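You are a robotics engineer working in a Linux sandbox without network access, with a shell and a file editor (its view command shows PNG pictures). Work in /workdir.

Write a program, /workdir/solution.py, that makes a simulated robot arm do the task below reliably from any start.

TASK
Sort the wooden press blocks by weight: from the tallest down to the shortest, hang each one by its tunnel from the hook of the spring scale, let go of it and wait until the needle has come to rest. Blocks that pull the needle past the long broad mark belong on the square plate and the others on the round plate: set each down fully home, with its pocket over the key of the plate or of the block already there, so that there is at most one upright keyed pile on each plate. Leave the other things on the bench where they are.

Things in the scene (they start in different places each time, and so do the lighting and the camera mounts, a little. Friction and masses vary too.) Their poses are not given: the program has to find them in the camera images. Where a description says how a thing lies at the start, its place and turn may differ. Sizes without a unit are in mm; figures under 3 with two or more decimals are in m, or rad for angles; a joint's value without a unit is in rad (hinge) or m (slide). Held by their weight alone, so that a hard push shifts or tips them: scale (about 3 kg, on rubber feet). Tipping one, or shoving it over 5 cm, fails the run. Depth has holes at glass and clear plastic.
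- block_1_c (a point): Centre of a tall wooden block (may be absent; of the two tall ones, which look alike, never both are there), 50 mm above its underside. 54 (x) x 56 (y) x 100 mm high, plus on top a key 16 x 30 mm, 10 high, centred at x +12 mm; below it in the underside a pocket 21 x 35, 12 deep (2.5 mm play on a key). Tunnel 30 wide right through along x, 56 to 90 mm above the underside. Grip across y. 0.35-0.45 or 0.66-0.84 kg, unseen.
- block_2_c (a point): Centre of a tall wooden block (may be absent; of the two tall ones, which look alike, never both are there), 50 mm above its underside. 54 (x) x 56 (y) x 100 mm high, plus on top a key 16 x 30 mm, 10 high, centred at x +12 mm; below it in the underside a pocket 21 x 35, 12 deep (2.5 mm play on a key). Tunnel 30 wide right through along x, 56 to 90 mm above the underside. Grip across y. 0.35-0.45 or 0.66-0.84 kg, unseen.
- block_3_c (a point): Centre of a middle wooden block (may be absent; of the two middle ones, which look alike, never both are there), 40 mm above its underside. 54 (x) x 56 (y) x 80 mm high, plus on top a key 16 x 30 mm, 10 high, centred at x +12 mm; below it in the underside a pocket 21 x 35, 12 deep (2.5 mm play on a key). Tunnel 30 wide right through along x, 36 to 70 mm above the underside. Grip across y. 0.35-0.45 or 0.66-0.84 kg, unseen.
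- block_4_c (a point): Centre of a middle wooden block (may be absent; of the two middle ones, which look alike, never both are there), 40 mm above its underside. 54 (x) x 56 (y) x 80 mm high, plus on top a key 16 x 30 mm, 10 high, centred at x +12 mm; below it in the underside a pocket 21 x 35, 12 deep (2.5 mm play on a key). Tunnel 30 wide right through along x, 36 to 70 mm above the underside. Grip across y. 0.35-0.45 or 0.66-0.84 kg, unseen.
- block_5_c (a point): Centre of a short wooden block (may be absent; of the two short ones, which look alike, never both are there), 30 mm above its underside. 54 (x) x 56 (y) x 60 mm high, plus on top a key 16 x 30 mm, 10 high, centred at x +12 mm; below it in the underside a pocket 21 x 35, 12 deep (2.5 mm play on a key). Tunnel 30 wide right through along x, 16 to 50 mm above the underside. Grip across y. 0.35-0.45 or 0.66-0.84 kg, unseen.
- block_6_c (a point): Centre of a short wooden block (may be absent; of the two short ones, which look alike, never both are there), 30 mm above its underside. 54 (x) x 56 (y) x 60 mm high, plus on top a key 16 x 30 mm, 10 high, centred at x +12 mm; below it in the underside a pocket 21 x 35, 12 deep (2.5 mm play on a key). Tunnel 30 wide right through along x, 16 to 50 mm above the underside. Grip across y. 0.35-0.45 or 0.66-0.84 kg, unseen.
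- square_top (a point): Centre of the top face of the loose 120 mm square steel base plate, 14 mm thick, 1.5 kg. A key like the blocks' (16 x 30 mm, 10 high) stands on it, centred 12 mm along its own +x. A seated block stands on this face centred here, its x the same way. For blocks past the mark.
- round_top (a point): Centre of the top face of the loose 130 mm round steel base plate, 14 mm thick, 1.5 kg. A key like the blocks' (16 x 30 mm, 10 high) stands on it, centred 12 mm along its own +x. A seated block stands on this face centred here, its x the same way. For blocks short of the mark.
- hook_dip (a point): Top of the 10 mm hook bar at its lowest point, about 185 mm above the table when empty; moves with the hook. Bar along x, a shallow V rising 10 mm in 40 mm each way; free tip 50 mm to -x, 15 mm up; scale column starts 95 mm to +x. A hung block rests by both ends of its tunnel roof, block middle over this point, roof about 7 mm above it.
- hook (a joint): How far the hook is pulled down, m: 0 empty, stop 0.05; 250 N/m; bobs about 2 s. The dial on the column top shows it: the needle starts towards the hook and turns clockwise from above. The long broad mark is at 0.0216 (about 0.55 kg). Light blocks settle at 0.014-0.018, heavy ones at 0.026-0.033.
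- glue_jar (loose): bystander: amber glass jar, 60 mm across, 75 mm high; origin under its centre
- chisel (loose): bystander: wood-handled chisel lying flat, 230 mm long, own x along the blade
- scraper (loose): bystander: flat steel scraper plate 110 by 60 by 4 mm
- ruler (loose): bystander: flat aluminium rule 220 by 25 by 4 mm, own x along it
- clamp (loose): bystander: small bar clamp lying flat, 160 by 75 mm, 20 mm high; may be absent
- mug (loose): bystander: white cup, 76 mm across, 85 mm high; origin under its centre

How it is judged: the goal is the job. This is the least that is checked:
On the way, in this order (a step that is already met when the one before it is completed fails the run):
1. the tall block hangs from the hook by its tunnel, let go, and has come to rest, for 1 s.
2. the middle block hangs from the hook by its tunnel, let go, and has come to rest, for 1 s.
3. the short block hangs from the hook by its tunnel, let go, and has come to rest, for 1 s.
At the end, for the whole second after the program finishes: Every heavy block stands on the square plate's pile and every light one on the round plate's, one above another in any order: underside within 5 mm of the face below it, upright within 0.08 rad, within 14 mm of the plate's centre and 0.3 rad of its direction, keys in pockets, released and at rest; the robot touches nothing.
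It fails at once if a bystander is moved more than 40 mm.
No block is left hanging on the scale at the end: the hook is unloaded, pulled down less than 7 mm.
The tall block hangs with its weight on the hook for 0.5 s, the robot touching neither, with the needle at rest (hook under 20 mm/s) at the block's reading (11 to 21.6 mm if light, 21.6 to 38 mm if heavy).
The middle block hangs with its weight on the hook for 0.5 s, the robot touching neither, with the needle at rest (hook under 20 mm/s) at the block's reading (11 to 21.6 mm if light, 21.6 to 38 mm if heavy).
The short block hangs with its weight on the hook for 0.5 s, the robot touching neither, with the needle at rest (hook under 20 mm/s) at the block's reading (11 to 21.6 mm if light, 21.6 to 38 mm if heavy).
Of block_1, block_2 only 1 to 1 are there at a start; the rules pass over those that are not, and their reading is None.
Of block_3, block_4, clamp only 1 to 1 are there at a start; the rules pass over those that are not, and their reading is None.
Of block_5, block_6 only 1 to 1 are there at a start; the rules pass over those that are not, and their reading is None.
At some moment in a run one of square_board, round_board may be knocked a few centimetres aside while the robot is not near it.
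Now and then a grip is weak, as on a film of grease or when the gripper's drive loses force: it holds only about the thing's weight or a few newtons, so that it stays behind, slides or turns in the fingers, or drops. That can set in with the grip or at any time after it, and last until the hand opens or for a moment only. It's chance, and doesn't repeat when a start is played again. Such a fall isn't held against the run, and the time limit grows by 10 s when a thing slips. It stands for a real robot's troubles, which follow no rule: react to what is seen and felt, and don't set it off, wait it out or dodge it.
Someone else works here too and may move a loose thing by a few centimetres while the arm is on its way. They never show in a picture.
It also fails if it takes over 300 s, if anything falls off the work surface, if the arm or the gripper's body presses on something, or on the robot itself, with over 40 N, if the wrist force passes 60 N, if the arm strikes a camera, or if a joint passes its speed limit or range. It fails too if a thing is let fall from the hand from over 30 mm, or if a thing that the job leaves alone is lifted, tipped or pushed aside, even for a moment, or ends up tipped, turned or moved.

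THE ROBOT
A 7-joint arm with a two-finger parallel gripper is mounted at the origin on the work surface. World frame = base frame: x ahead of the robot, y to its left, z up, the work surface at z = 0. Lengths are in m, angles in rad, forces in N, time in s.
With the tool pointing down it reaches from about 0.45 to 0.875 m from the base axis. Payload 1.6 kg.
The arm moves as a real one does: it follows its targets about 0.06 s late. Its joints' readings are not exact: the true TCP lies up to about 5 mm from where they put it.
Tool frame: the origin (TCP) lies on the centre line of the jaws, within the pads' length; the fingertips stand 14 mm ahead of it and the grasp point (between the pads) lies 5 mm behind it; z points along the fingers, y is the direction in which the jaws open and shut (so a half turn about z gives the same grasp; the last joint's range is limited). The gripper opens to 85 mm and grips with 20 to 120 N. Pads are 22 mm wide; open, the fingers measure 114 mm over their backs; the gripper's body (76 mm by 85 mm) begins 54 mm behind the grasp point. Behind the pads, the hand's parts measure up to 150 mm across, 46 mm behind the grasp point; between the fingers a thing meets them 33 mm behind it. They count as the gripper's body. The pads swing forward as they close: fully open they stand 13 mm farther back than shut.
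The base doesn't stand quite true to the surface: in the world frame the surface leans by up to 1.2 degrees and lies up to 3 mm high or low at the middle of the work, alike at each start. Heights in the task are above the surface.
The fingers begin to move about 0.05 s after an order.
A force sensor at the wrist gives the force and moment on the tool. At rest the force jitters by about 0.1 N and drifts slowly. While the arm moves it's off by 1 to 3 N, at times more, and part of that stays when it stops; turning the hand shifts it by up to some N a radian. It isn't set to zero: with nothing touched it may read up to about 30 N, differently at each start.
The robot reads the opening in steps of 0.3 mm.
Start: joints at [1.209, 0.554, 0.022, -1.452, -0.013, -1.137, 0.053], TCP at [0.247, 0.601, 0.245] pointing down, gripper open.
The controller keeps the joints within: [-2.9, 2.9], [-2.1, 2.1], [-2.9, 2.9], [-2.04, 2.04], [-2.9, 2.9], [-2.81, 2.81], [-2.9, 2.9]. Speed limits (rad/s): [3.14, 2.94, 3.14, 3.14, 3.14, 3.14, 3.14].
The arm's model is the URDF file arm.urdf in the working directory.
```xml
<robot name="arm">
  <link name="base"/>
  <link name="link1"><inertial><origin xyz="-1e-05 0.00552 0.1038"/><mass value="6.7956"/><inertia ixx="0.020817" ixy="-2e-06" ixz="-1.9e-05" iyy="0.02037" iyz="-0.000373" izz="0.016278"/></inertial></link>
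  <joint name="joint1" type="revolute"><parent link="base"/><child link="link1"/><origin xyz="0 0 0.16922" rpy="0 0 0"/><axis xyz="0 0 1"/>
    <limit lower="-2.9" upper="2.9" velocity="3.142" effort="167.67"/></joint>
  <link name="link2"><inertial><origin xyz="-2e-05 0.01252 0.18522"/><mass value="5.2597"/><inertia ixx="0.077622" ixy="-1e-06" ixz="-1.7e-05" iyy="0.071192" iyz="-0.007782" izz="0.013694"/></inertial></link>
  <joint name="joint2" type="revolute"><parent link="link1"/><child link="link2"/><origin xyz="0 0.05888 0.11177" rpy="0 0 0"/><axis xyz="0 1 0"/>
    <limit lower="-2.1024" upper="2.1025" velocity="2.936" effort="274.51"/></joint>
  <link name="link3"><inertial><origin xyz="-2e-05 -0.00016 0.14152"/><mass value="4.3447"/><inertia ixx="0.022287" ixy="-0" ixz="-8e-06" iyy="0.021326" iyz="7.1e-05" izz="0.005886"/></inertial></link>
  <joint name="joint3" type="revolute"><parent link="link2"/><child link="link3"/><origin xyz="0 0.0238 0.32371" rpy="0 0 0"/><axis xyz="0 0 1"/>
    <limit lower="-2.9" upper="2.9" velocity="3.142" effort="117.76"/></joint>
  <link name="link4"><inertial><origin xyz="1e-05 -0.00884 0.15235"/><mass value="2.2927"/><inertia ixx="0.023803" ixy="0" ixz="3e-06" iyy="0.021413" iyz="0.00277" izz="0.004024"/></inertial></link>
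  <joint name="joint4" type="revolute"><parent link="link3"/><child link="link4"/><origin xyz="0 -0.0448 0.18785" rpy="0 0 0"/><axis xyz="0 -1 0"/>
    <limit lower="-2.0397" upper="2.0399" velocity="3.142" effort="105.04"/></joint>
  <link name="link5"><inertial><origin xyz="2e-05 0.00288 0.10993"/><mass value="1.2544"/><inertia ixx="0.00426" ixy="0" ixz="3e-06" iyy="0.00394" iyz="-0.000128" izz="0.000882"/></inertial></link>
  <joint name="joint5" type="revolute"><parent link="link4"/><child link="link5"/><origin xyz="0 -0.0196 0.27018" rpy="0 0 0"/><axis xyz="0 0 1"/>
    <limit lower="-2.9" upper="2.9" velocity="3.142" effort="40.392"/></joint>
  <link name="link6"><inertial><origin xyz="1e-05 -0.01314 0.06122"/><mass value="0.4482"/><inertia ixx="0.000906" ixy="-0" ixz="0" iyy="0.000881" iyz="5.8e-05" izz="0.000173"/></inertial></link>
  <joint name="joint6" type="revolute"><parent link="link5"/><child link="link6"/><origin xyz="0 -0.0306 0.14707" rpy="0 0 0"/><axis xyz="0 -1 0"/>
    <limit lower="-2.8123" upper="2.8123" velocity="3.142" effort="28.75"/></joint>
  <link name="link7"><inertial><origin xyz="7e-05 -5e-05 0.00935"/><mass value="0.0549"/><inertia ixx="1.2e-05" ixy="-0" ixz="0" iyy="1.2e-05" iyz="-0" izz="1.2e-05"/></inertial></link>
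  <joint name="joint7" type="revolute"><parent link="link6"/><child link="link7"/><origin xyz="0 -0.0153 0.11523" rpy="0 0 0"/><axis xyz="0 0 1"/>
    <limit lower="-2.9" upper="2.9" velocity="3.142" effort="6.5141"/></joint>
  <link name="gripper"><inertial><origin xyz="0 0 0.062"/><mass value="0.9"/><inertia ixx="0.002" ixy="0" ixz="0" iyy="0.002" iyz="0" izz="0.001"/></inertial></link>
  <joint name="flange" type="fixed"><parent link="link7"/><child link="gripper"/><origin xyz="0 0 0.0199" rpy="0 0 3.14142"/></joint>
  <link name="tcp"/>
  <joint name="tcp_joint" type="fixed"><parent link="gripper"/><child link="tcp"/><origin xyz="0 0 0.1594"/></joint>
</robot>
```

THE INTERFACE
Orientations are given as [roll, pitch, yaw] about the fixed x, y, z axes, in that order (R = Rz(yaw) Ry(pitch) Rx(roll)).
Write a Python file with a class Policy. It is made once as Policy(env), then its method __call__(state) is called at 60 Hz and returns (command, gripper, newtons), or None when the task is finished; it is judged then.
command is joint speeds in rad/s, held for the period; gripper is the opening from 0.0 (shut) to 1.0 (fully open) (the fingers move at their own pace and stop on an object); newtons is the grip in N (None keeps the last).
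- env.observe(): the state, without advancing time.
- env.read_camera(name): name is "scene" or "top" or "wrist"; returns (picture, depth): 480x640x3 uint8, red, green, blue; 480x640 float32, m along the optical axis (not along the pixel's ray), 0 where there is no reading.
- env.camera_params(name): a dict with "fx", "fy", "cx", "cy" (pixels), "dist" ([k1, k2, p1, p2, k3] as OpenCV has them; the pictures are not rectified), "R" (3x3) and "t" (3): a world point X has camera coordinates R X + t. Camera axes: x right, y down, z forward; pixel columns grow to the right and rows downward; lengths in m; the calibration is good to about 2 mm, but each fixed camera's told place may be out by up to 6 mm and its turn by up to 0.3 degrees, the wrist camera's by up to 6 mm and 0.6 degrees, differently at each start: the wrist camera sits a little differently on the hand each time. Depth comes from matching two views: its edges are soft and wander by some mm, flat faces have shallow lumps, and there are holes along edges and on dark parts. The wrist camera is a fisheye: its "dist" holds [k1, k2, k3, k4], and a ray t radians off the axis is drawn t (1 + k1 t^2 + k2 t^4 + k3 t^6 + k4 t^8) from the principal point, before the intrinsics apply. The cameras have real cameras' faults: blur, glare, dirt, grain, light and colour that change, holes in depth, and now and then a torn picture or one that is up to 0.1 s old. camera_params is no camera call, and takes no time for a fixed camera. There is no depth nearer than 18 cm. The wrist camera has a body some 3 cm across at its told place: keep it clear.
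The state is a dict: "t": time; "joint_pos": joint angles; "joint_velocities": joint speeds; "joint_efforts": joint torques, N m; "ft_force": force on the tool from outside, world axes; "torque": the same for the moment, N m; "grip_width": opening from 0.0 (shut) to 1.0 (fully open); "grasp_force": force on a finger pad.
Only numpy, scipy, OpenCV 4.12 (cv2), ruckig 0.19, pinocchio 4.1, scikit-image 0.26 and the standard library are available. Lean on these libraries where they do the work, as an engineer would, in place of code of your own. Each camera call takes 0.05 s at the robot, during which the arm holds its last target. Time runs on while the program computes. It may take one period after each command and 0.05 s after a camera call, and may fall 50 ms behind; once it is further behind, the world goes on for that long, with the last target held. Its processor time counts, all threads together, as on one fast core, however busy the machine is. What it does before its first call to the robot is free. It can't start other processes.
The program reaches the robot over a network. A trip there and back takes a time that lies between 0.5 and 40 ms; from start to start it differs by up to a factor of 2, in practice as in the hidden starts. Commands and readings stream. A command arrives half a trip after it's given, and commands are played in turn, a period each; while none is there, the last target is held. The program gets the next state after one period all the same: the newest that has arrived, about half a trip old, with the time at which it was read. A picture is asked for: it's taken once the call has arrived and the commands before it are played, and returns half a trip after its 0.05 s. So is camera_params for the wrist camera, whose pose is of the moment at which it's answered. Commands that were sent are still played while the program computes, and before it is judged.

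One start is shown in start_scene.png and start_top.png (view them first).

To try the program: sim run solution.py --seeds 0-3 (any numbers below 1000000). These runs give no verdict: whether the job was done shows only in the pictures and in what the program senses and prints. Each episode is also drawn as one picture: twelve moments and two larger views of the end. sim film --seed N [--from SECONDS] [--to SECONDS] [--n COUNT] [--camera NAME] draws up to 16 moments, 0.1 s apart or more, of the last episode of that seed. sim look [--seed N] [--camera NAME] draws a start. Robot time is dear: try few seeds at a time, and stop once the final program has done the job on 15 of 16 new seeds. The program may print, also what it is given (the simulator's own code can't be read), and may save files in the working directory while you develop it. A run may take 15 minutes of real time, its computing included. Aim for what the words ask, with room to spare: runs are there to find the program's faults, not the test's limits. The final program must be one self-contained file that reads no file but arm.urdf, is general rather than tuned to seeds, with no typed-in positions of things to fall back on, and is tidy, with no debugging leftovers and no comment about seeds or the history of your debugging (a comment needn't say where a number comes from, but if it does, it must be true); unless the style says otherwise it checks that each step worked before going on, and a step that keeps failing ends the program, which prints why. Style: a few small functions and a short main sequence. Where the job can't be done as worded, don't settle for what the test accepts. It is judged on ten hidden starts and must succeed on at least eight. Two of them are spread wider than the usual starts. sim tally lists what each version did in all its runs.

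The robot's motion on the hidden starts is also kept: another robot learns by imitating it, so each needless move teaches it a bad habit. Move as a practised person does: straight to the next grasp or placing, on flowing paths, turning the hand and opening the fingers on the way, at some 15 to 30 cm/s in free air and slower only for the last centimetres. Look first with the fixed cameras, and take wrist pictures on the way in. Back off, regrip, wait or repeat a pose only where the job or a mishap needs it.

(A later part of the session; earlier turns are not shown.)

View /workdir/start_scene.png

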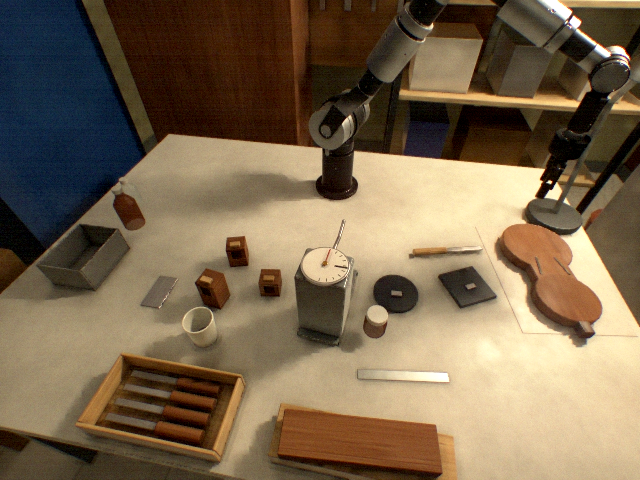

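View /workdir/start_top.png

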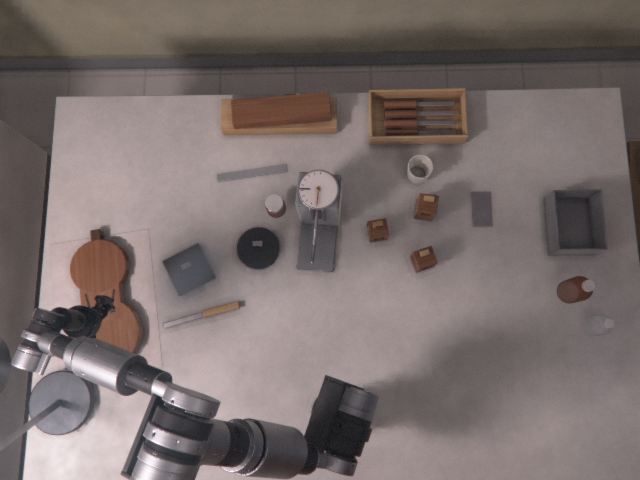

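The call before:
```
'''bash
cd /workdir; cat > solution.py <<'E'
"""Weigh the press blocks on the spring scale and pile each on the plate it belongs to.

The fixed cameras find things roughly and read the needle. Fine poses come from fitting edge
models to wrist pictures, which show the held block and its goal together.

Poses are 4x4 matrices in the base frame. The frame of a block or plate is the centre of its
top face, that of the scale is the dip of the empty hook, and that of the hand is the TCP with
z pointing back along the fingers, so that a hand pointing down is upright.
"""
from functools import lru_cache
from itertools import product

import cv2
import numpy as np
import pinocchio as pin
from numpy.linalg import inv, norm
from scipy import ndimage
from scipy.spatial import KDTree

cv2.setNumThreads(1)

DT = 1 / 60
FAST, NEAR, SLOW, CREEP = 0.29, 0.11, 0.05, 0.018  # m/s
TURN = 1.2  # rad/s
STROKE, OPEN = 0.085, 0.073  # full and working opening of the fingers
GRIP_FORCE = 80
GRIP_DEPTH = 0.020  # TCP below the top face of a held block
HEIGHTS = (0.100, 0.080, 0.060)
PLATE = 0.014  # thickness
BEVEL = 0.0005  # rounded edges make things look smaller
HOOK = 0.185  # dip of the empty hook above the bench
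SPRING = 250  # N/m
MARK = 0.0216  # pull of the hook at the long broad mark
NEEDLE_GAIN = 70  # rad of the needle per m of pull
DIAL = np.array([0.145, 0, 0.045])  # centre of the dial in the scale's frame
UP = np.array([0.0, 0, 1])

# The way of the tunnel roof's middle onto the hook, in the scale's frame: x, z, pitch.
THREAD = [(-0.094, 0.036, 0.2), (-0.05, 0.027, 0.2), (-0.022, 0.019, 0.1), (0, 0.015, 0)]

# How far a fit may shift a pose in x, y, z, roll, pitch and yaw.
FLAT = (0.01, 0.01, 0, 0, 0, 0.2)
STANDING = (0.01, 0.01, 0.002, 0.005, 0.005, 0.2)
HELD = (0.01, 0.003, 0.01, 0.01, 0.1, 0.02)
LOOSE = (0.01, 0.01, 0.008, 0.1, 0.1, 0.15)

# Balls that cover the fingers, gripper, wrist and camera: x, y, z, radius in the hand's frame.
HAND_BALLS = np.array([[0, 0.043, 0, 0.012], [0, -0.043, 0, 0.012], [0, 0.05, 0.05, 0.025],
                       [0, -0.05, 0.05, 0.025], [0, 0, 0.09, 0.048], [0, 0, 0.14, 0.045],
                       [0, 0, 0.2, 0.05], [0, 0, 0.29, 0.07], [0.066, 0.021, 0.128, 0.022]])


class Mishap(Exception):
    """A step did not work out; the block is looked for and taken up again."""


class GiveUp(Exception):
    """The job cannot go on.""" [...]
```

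```text
seed 1: ran (48.58 s, 0.57 s of it while the program computed)
  peaks (forces smoothed over 0.04 s; joint_speed as a share of its limit): {'wrist_N': 15.38, 'joint_speed': 0.5}; upsets: ['round_board knocked at 44.2 s']
  printed:
    REC 949200
    4.24 fit stand 3 0.8519 [ 0.0032 -0.0171 -0.0012  0.0007 -0.0004  0.0018]
    7.44 fit held 30 0.8368 [ 0.0006 -0.0001  0.0232  0.0016  0.0418 -0.0023]
    7.44 fit stand 3 0.6588 [ 0.0034 -0.0065  0.0001  0.0014 -0.0004 -0.0004]
    11.01 fit flat 1 0.9497 [ 0.0097 -0.0026 -0.0001 -0.     -0.      0.0001]
    11.01 fit flat 7 0.932 [ 0.0066 -0.0048 -0.0001 -0.0019 -0.0001 -0.008 ]
    needle at 16.6 mm
    11.18 fit loose 30 0.6958 [ 0.0025  0.0009  0.02   -0.0302  0.0766  0.0033]
    14.39 fit held 30 0.8413 [-0.0005  0.0001  0.0192 -0.0011 -0.0171  0.0026]
    14.39 fit stand 3 0.9084 [ 0.0163 -0.0067 -0.0011  0.0022  0.001  -0.0149]
    16.31 fit loose 30 0.8489 [-0.0012  0.      0.0197  0.0002 -0.0254  0.006 ]
    16.31 SEAT [ 0.0003  0.0003  0.0011  0.0018 -0.0095  0.0036]
    18.77 fit stand 3 0.8654 [ 0.0073 -0.0164 -0.0006 -0.0011  0.0002 -0.0063]
    22.19 fit held 30 0.8261 [-0.0004 -0.0003  0.0191  0.003   0.0054  0.0009]
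    22.19 fit stand 3 0.6336 [ 0.0002 -0.0001  0.      0.0011 -0.0007 -0.0022]
    25.75 fit flat 1 0.7921 [-0.0087  0.0032  0.0002 -0.      0.      0.0001]
    25.75 fit flat 7 0.9315 [ 0.0066 -0.0048 -0.0001 -0.0019 -0.0001 -0.0083]
    needle at 17.1 mm
    25.92 fit loose 30 0.7455 [ 0.0008  0.0005  0.0172 -0.0182  0.0343  0.0022]
    28.77 fit held 30 0.8511 [ 0.0008 -0.0001  0.0164 -0.0048  0.0263  0.0009]
    28.77 fit stand 3 0.8103 [ 0.0005  0.0011  0.0005 -0.002  -0.0024 -0.0082]
    30.70 fit loose 30 0.878 [ 0.0006 -0.0005  0.0166 -0.0024  0.0166 -0.0007]
    30.70 SEAT [ 0.0011 -0.0003 -0.0021  0.0029 -0.0117 -0.0019]
    33.36 fit stand 3 0.8997 [ 0.0032 -0.0185 -0.0005  0.001  -0.0008  0.0206]
    36.79 fit held 30 0.8655 [-0.0003 -0.0001  0.0204  0.0008 -0.0004 -0.0007]
    36.79 fit stand 3 0.6213 [ 0.0001 -0.      0.0001  0.0012 -0.0006 -0.0002]
    40.62 fit flat 1 0.7454 [-0.0075  0.0025  0.      0.     -0.      0.0001]
    40.62 fit flat 7 0.9323 [ 0.0066 -0.0048 -0.0001 -0.0019 -0.0001 -0.008 ]
    needle at 29.1 mm
    40.78 fit loose 30 0.785 [ 0.0008  0.0007  0.02   -0.0267  0.0288 -0.0014]
    44.72 fit held 30 0.9272 [ 0.0011 -0.0001  0.021  -0.0067  0.0099 -0.0001]
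    44.72 fit stand 3 0.8898 [ 0.0119 -0.0102 -0.0017  0.0023  0.0005 -0.0046]
    46.48 fit loose 30 0.8936 [ 0.0003 -0.0006  0.0206 -0.0053 -0.0071  0.0143]
    46.48 SEAT [ 0.0009 -0.0005  0.0024  0.0016 -0.019   0.0141]
seed 2: ran (51.78 s, 0.59 s of it while the program computed)
  peaks (forces smoothed over 0.04 s; joint_speed as a share of its limit): {'wrist_N': 11.6, 'joint_speed': 0.53}; upsets: ['block_1 was moved 19 mm at 3.9 s']
  printed:
    REC 494539
    4.64 fit stand 3 0.9238 [ 0.0023 -0.016  -0.0013 -0.0024  0.0011 -0.0409]
    8.40 fit held 30 0.8548 [-0.0008 -0.0001  0.0194 -0.0066  0.0027 -0.0059]
    8.40 fit stand 3 0.5888 [ 0.001  -0.0043  0.0005  0.0034  0.0007 -0.0115]
    12.28 fit flat 1 0.9743 [-0.0056  0.0043  0.0001  0.      0.      0.0001]
    12.28 fit flat 7 0.9278 [-0.0061  0.0022  0.0001 -0.0017 -0.0003 -0.0269]
    needle at 26.0 mm
    12.44 fit loose 30 0.8 [-0.0002  0.0002  0.0159 -0.0244  0.0165 -0.0092]
    15.81 fit held 30 0.8225 [-0.0001  0.0001  0.0152 -0.0055  0.0101 -0.003 ]
    15.81 fit stand 3 0.9321 [-0.0025 -0.0011 -0.001  -0.0021 -0.0003 -0.0264]
    17.68 fit loose 30 0.8385 [-0.0012 -0.0001  0.0166 -0.0109  0.0021  0.0209]
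    17.68 SEAT [-0.0001 -0.0006 -0.0001 -0.005  -0.0089  0.0241]
    20.56 fit stand 3 0.8945 [-0.0032 -0.0056 -0.0011  0.0008 -0.0003 -0.0196]
    23.85 fit held 30 0.8438 [-0.0003 -0.0002  0.0156 -0.0036 -0.1048  0.0014]
    23.85 fit stand 3 0.6407 [ 0.0001 -0.0001  0.0004  0.0037  0.0008 -0.0002]
    27.36 fit flat 1 0.9754 [-0.0056  0.0044  0.0001  0.     -0.      0.0001]
    27.36 fit flat 7 0.7677 [-0.0055  0.0036  0.0001 -0.0015 -0.001   0.0044]
    needle at 13.7 mm
    27.52 fit loose 30 0.7478 [ 0.0009 -0.0001  0.011  -0.0177 -0.0873  0.0059]
    30.73 fit held 30 0.8637 [ 0.001   0.0003  0.021  -0.0001 -0.0095 -0.0009]
    30.73 fit stand 3 0.8898 [-0.0036 -0.0024 -0.0013 -0.0001  0.0001  0.0422]
    32.51 fit loose 30 0.8038 [ 0.0011  0.0005  0.0213 -0.0123 -0.0052  0.011 ]
    32.51 SEAT [ 0.     -0.0008  0.0001 -0.0124  0.0029  0.0122]
    36.01 fit stand 3 0.8406 [-0.0052 -0.0055 -0.0013 -0.0003  0.      0.0037]
    40.22 fit held 30 0.8371 [-0.      0.0002  0.0204 -0.0052  0.0029 -0.0074]
    40.22 fit stand 3 0.6241 [ 0.0006 -0.      0.0003  0.0038  0.0002 -0.0003]
    44.24 fit flat 1 0.8043 [-0.0021  0.0068 -0.0001 -0.      0.      0.0001]
    44.24 fit flat 7 0.7671 [-0.0054  0.0036  0.0001 -0.0015 -0.001   0.004 ]
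    needle at 28.9 mm
    44.41 fit loose 30 0.7977 [ 0.0003  0.0003  0.018  -0.024   0.0197  0.0018]
    47.74 fit held 30 0.8057 [ 0.0006  0.0001  0.0179 -0.0028  0.0188 -0.0022]
    47.74 fit stand 3 0.7988 [-0.0002  0.0005  0.0001  0.0027 -0.0016 -0.0237]
    49.67 fit loose 30 0.7678 [ 0.0003 -0.0001  0.0181 -0.0057  0.0206 -0.0015]
    49.67 SEAT [ 0.     -0.0001 -0.002  -0.0016  0.0003  0.0008]
seed 4: ran (52.56 s, 0.54 s of it while the program computed)
  peaks (forces smoothed over 0.04 s; joint_speed as a share of its limit): {'wrist_N': 14.75, 'joint_speed': 0.44}
  printed:
    REC 992785
    4.88 fit stand 3 0.9052 [-0.0013 -0.0078  0.0003 -0.0006 -0.0015 -0.0061]
    9.14 fit held 30 0.8604 [-0.0001  0.0001  0.0197  0.0009  0.0014 -0.0033]
    9.14 fit stand 3 0.5724 [ 0.0025 -0.002   0.0001  0.0004  0.0005 -0.0066]
    13.14 fit flat 1 0.5958 [ 0.0024 -0.0044 -0.0001  0.     -0.      0.    ]
    13.14 fit flat 7 0.9132 [ 0.0012 -0.0039 -0.     -0.0016 -0.     -0.0314]
    needle at 26.0 mm
    13.31 fit loose 30 0.7286 [ 0.0008  0.0001  0.0138 -0.0181  0.0343 -0.0128]
    16.82 fit held 30 0.8271 [ 0.0005  0.0002  0.0211  0.0012 -0.0101  0.0045]
    16.82 fit stand 3 0.9258 [ 0.0046 -0.0017 -0.001  -0.0015 -0.0013 -0.0247]
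    18.62 fit loose 30 0.8297 [ 0.0003 -0.0007  0.0207 -0.0002 -0.0119  0.0166]
    18.62 SEAT [ 0.0005 -0.0006  0.0008  0.0004 -0.0031  0.0117]
    22.12 fit stand 3 0.8261 [ 0.0068 -0.0059 -0.0004 -0.0022 -0.0009  0.0041]
    26.22 fit held 30 0.8298 [-0.0002 -0.0001  0.0197  0.0015  0.0069 -0.0009]
    26.22 fit stand 3 0.6032 [ 0.0009 -0.      0.0001  0.0016  0.0008  0.    ]
    29.76 fit flat 1 0.6707 [ 0.0027 -0.0046 -0.0001  0.     -0.      0.    ]
    29.76 fit flat 7 0.8159 [-0.005  -0.0019  0.0001 -0.      0.      0.0025]
    needle at 16.0 mm
    29.93 fit loose 30 0.77 [ 0.0001  0.      0.0167 -0.0217  0.0333  0.0051]
    32.88 fit held 30 0.7667 [ 0.0003  0.0001  0.0165 -0.0024  0.0254 -0.0018]
    32.88 fit stand 3 0.9152 [ 0.0045 -0.0049 -0.0012  0.0021  0.0002 -0.0554]
    34.73 fit loose 30 0.7918 [ 0.     -0.0003  0.0176 -0.0049  0.0285  0.0171]
    34.73 SEAT [-0.0001 -0.0009  0.001  -0.003   0.0017  0.0183]
    36.99 fit stand 3 0.7796 [ 0.0018 -0.007  -0.0004 -0.0031  0.0004 -0.0261]
    60 mm block: the grip gave way
    38.46 RECOVER 0.0551 45.6267 [ 0.5543 -0.1922  0.0389 -0.0021 -0.0191  0.1128]
    39.38 fit loose 30 0.7525 [-0.0005 -0.0003  0.0252 -0.0117  0.0017  0.0103]
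    42.21 fit held 30 0.8857 [0.0003 0.0002 0.0207 0.0044 0.003  0.0027]
    42.21 fit stand 3 0.6033 [-0.0015 -0.0001 -0.0001 -0.0003  0.0004 -0.0015]
    45.71 fit flat 1 0.5852 [-0.0048  0.0005  0.0001  0.      0.     -0.    ]
    45.71 fit flat 7 0.8202 [-0.005  -0.002   0.0001 -0.     -0.      0.0028]
    needle at 13.4 mm
    45.88 fit loose 30 0.7848 [ 0.0005 -0.0001  0.0193 -0.0112  0.0409 -0.0007]
    48.56 fit held 30 0.8118 [0.0007 0.0002 0.0192 0.0006 0.0397 0.0008]
    48.56 fit stand 3 0.819 [-0.0003  0.0011  0.0008  0.0024  0.0007 -0.0104]
    50.48 fit loose 30 0.813 [0.     0.0001 0.019  0.0058 0.0222 0.0003]
    50.48 SEAT [ 0.0007 -0.0001 -0.0027  0.0052 -0.0184 -0.0013]
seed 5: ran (50.43 s, 2.48 s of it while the program computed)
  peaks (forces smoothed over 0.04 s; joint_speed as a share of its limit): {'wrist_N': 12.06, 'joint_speed': 0.47}
  printed:
    REC 994195
    4.64 fit stand 3 0.8261 [ 0.0029 -0.0041  0.0015  0.0021 -0.0002  0.0161]
    8.08 fit held 30 0.8814 [-0.0001 -0.0001  0.0199 -0.0033  0.0011 -0.0046]
    8.08 fit stand 3 0.6524 [ 0.002  -0.0022  0.      0.004  -0.0006 -0.0024]
    12.04 fit flat 1 0.9622 [ 0.0005  0.0008 -0.     -0.      0.      0.0001]
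    12.04 fit flat 7 0.8982 [ 0.0022  0.0005 -0.0001  0.002  -0.0001 -0.0019]
    needle at 30.6 mm
    12.21 fit loose 30 0.6064 [ 0.0006 -0.0001  0.0209 -0.0152  0.0214 -0.0009]
    12.21 fit loose 325 0.6066 [ 0.0006 -0.0001  0.0209 -0.0152  0.0214 -0.0009]
    15.75 fit held 30 0.7216 [ 0.0012  0.      0.021   0.0067  0.0105 -0.0051]
    15.75 fit stand 3 0.9174 [ 0.005   0.0015 -0.0003 -0.      0.0001 -0.0197]
    17.52 fit loose 30 0.7362 [ 0.0005 -0.0001  0.0214  0.0115  0.0074 -0.0004]
    17.52 SEAT [ 0.      0.0007  0.0021  0.0056 -0.0045  0.0048]
    20.39 fit stand 3 0.8447 [ 0.0016 -0.0056  0.0015 -0.0002 -0.0004 -0.018 ]
    23.93 fit held 30 0.8903 [ 0.     -0.0001  0.0203 -0.0032  0.0039 -0.0024]
    23.93 fit stand 3 0.6746 [-0.0005  0.      0.0001  0.0026 -0.0006  0.0006]
    28.07 fit flat 1 0.9632 [ 0.0005  0.0008 -0.     -0.      0.      0.0001]
    28.07 fit flat 7 0.7804 [-0.0051 -0.0016  0.0001  0.0016  0.0007  0.0078]
    needle at 31.4 mm
    28.24 fit loose 30 0.601 [ 0.0008 -0.0002  0.0208 -0.012   0.0197  0.0083]
    28.24 fit loose 325 0.7044 [0.0011 0.     0.0264 0.0306 0.2826 0.007 ]
    32.09 fit held 30 0.5888 [ 0.0014  0.0002  0.0214  0.0011 -0.0764 -0.0023]
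    32.09 fit held 325 0.7582 [ 0.0018 -0.0002  0.014  -0.0053 -0.2526 -0.0008]
    32.09 fit stand 3 0.8676 [ 0.      0.0001  0.0001  0.      0.0008 -0.0223]
    33.39 fit loose 30 0.594 [ 0.003  -0.0011  0.0052  0.0175 -0.0709  0.0306]
    33.39 fit loose 325 0.7383 [ 0.0029 -0.0012  0.0008 -0.0091 -0.2474  0.0428]
    33.39 SEAT [-0.0012  0.      0.0024  0.0086  0.0014  0.043 ]
    36.12 fit stand 3 0.8089 [ 0.0014 -0.0049  0.0005 -0.0016  0.0009 -0.0354]
    39.19 fit held 30 0.8792 [-0.0003 -0.0002  0.0203 -0.0042  0.0009  0.0011]
    39.19 fit stand 3 0.66 [ 0.0003 -0.0001 -0.0001  0.0031 -0.0006  0.    ]
    42.96 fit flat 1 0.9642 [ 0.0005  0.0008 -0.     -0.     -0.      0.0001]
    42.96 fit flat 7 0.7087 [-0.006  -0.0021  0.0001  0.     -0.      0.0301]
    needle at 27.1 mm
    43.12 fit loose 30 0.6707 [ 0.0001 -0.      0.0203 -0.0003  0.0177  0.0117]
    43.12 fit loose 325 0.6709 [ 0.0001 -0.      0.0203 -0.0003  0.0177  0.0117]
    46.56 fit held 30 0.7167 [ 0.0003 -0.      0.0202  0.0014  0.0134  0.0026]
    46.56 fit stand 3 0.7821 [-0.0002  0.0005  0.0014  0.0021 -0.0023  0.0003]
    48.33 fit loose 30 0.7327 [ 0.0001 -0.0001  0.0206  0.0086  0.0075 -0.0013]
    48.33 SEAT [ 0.0009  0.0003  0.0012  0.0081 -0.0078 -0.0045]
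seed 6: ran (53.56 s, 5.56 s of it while the program computed)
  peaks (forces smoothed over 0.04 s; joint_speed as a share of its limit): {'wrist_N': 11.59, 'joint_speed': 0.46}; upsets: ['square_board knocked at 21.8 s']
  printed:
    REC 764774
    4.40 fit stand 3 0.6623 [ 0.0013 -0.0024 -0.0001 -0.0018 -0.0012  0.0066]
    7.97 fit held 30 0.8518 [ 0.0004 -0.      0.0208  0.0014  0.0044 -0.0013]
    7.97 fit stand 3 0.4631 [-0.0015 -0.0019  0.0004  0.0007 -0.     -0.0082]
    7.97 fit stand 13 0.4631 [-0.0015 -0.0019  0.0004  0.0007 -0.     -0.0082]
    12.48 fit flat 1 0.9601 [ 0.0058 -0.0003 -0.0001 -0.     -0.      0.0001]
    12.48 fit flat 7 0.9356 [ 0.0064  0.0002 -0.0001  0.      0.     -0.0257]
    needle at 15.1 mm
    12.65 fit loose 30 0.7315 [ 0.0015 -0.0001  0.0222 -0.003   0.0284  0.    ]
    15.72 fit held 30 0.7838 [ 0.0019  0.0001  0.0233  0.0016  0.031  -0.0003]
    15.72 fit stand 3 0.8586 [ 0.0043 -0.0006 -0.001   0.002  -0.0002  0.0348]
    17.46 fit loose 30 0.7619 [ 0.0023 -0.0003  0.0238  0.0058  0.0376  0.0095]
    17.46 SEAT [ 0.0004 -0.0002  0.0028  0.0039  0.0047  0.0094]
    20.26 fit stand 3 0.6746 [ 0.0005 -0.0017  0.0004 -0.0013  0.0003 -0.0029]
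    23.62 fit held 30 0.787 [ 0.0001 -0.      0.0211  0.0006  0.0087  0.0008]
    23.62 fit stand 3 0.4541 [-0.0002  0.      0.0004  0.0013 -0.0002 -0.0005]
    23.62 fit stand 13 0.4547 [-0.0001 -0.      0.0003  0.0014  0.     -0.0005]
    28.56 fit flat 1 0.765 [-0.0004  0.0018  0.      0.     -0.      0.0001]
    28.56 fit flat 7 0.8466 [ 0.0186  0.0603 -0.0005  0.      0.     -0.0187]
    needle at 16.9 mm
    28.73 fit loose 30 0.63 [ 0.001  -0.0001  0.0222 -0.006   0.0393  0.0082]
    28.73 fit loose 325 0.6429 [ 0.0008 -0.0002  0.0213 -0.0063  0.0391  0.0135]
    32.14 fit held 30 0.6768 [ 0.0016 -0.      0.0235  0.0004  0.0431 -0.0007]
    32.14 fit held 325 0.6781 [ 0.0015 -0.      0.0231  0.0001  0.0419  0.0004]
    32.14 fit stand 3 0.7007 [-0.0007  0.0006  0.0002  0.0017 -0.0007  0.0363]
    34.18 fit loose 30 0.6748 [ 0.0011 -0.0006  0.0213  0.0088  0.0437  0.0126]
    34.18 fit loose 325 0.6748 [ 0.0011 -0.0006  0.0213  0.0088  0.0437  0.0126]
    34.18 SEAT [ 0.0002 -0.0001  0.0001  0.0082 -0.0004  0.0118]
    37.37 fit stand 3 0.6271 [ 0.0021 -0.0029 -0.0003 -0.0018  0.0003 -0.023 ]
    40.57 fit held 30 0.783 [-0.0001  0.      0.0204 -0.0007  0.0072 -0.0036]
    40.57 fit stand 3 0.4766 [ 0.      0.      0.0002  0.001   0.0006 -0.0017]
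    40.57 fit stand 13 0.4765 [-0.0001  0.      0.0003  0.001   0.0005 -0.0018]
    45.77 fit flat 1 0.7315 [-0.0012  0.0028  0.      0.     -0.      0.0001]
    45.77 fit flat 7 0.653 [ 0.0009 -0.0002  0.0002  0.0022  0.0005 -0.0175]
    needle at 31.1 mm
    45.94 fit loose 30 0.6803 [ 0.0003  0.0001  0.02   -0.0136  0.0401 -0.0002]
    49.29 fit held 30 0.7301 [ 0.0005  0.0001  0.0198 -0.0024  0.0367 -0.0009]
    49.29 fit stand 3 0.8754 [-0.0004  0.0017 -0.0007  0.0022  0.0004 -0.0181]
    51.08 fit loose 30 0.572 [ 0.0003 -0.0002  0.0206 -0.0083  0.0367  0.0112]
    51.08 fit loose 325 0.5724 [ 0.0003 -0.0002  0.0206 -0.0084  0.0378  0.011 ]
    51.08 SEAT [-0.     -0.0004  0.0012 -0.0061 -0.0006  0.0125]
seed 7: ran (46.56 s, 3.93 s of it while the program computed)
  peaks (forces smoothed over 0.04 s; joint_speed as a share of its limit): {'wrist_N': 19.34, 'joint_speed': 0.5}
  printed:
    REC 581670
    4.45 fit stand 3 0.8214 [-0.0045 -0.003  -0.0011 -0.0017  0.0018  0.0178]
    7.82 fit held 30 0.905 [-0.0001  0.      0.0189 -0.0028  0.0063  0.0032]
    7.82 fit stand 3 0.5841 [ 0.0006 -0.0028  0.0001  0.0002  0.0001 -0.009 ]
    11.35 fit flat 1 0.9801 [-0.0043  0.0045  0.0001  0.      0.      0.0001]
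    11.35 fit flat 7 0.9126 [ 0.0014  0.0054 -0.0001 -0.0018 -0.0002 -0.0424]
    needle at 14.6 mm
    11.52 fit loose 30 0.7553 [ 0.0014  0.0005  0.0162 -0.033   0.0408  0.0005]
    14.22 fit held 30 0.6892 [ 0.0013  0.0001  0.0154 -0.0079  0.0315  0.0007]
    14.22 fit stand 3 0.9135 [-0.0007 -0.0001 -0.0011  0.0017 -0.0001  0.0461]
    16.07 fit loose 30 0.7699 [ 0.0017 -0.0005  0.0168 -0.0159  0.0385  0.0178]
    16.07 SEAT [ 0.0002 -0.0018  0.0002 -0.0087  0.0057  0.0165]
    18.80 fit stand 3 0.8231 [-0.0013 -0.0059 -0.0008 -0.0011 -0.0006  0.0188]
    22.37 fit held 30 0.8762 [ 0.      0.      0.0198 -0.0005  0.0097  0.0024]
    22.37 fit stand 3 0.5754 [ 0.0001 -0.      0.0001  0.0002  0.0002  0.0004]
    26.37 fit flat 1 0.8603 [-0.004   0.0048 -0.     -0.      0.      0.0001]
    26.37 fit flat 7 0.9135 [ 0.0015  0.0053 -0.      0.0017  0.0004 -0.0374]
    needle at 29.7 mm
    26.53 fit loose 30 0.7119 [ 0.0005  0.0004  0.0164 -0.0493  0.0497  0.0082]
    30.12 fit held 30 0.645 [ 0.0013 -0.0002  0.0174 -0.0062  0.0468 -0.002 ]
    30.12 fit held 325 0.6537 [-0.0008  0.0007  0.0205 -0.0025  0.3699 -0.0069]
    30.12 fit stand 3 0.8901 [ 0.0018  0.0007 -0.0014 -0.0015  0.0016 -0.037 ]
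    31.63 fit loose 30 0.371 [-0.0075 -0.0002  0.0174  0.0366 -0.1069 -0.0406]
    31.63 fit loose 325 0.4849 [ 0.0144 -0.0021  0.0284  0.0561  0.2539 -0.0237]
    32.23 fit loose 30 0.3815 [-0.0061  0.0002  0.0183  0.0383 -0.1234 -0.0407]
    32.23 fit loose 325 0.4469 [-0.0146 -0.0006  0.0215  0.031  -0.3235 -0.0143]
    60 mm block: the block is not fully home
    32.23 RECOVER 0.0729 0.0 [ 0.4708  0.3859  0.0668 -0.0098 -0.3894  0.5185]
    32.77 fit loose 30 0.3745 [-0.0055 -0.0001  0.0191  0.038  -0.1178 -0.0339]
    32.77 fit loose 325 0.4587 [ 0.0041 -0.0053 -0.0201 -0.0344  0.2235  0.0001]
    33.33 fit loose 30 0.3744 [-0.0043  0.0001  0.0091  0.0396 -0.1027 -0.0271]
    33.33 fit loose 325 0.5516 [-0.0007 -0.0019  0.0346  0.0744  0.3704 -0.004 ]
    33.33 SEAT [-0.0049  0.002   0.0284  0.0764 -0.0002  0.0027]
    60 mm block: the fingers did not close squarely on the block
    34.92 RECOVER 0.0 0.0 [ 0.4591  0.3785  0.0786  0.066  -0.0184  0.5111]
    35.61 fit loose 30 0.2848 [ 0.0023  0.0019  0.0183  0.0671 -0.0451 -0.0272]
    35.61 fit loose 325 0.2979 [ 0.0064  0.0016  0.0212  0.0635 -0.2593 -0.0479]
    36.17 fit loose 30 0.2892 [ 0.0023  0.0019  0.0184  0.0674 -0.0452 -0.0279]
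    36.17 fit loose 325 0.3579 [ 0.015   0.0025  0.0099 -0.0233  0.3333 -0.0202]
    38.01 fit loose 540 0.719 [ 0.4955  0.4023  0.0794 -0.0024  0.3694  0.5131]
    38.01 fit loose 540 0.5261 [ 0.8995 -0.1175  0.0331  1.7815  1.2411  1.5398]
    41.22 SEAT [0.0156 0.0018 0.0129 0.0078 0.3878 0.0083]
    42.75 fit held 30 0.7019 [ 0.0015  0.0003  0.017  -0.0007  0.0175  0.0011]
    42.75 fit stand 3 0.9077 [-0.0001  0.0002 -0.0016 -0.0012  0.0013 -0.0004]
    44.48 fit loose 30 0.7283 [ 0.0018  0.0004  0.0171 -0.0036  0.0274  0.0047]
    44.48 SEAT [ 0.0003 -0.0003  0.0012 -0.0033  0.0077  0.0035]
seed 1 drawn, picture: /workdir/pics/film_21_1.png
seed 2 drawn, picture: /workdir/pics/film_21_2.png
seed 4 drawn, picture: /workdir/pics/film_21_4.png
seed 5 drawn, picture: /workdir/pics/film_21_5.png
seed 6 drawn, picture: /workdir/pics/film_21_6.png
seed 7 drawn, picture: /workdir/pics/film_21_7.png
6 run

real	4m47.478s
user	0m0.054s
sys	0m0.038s
```

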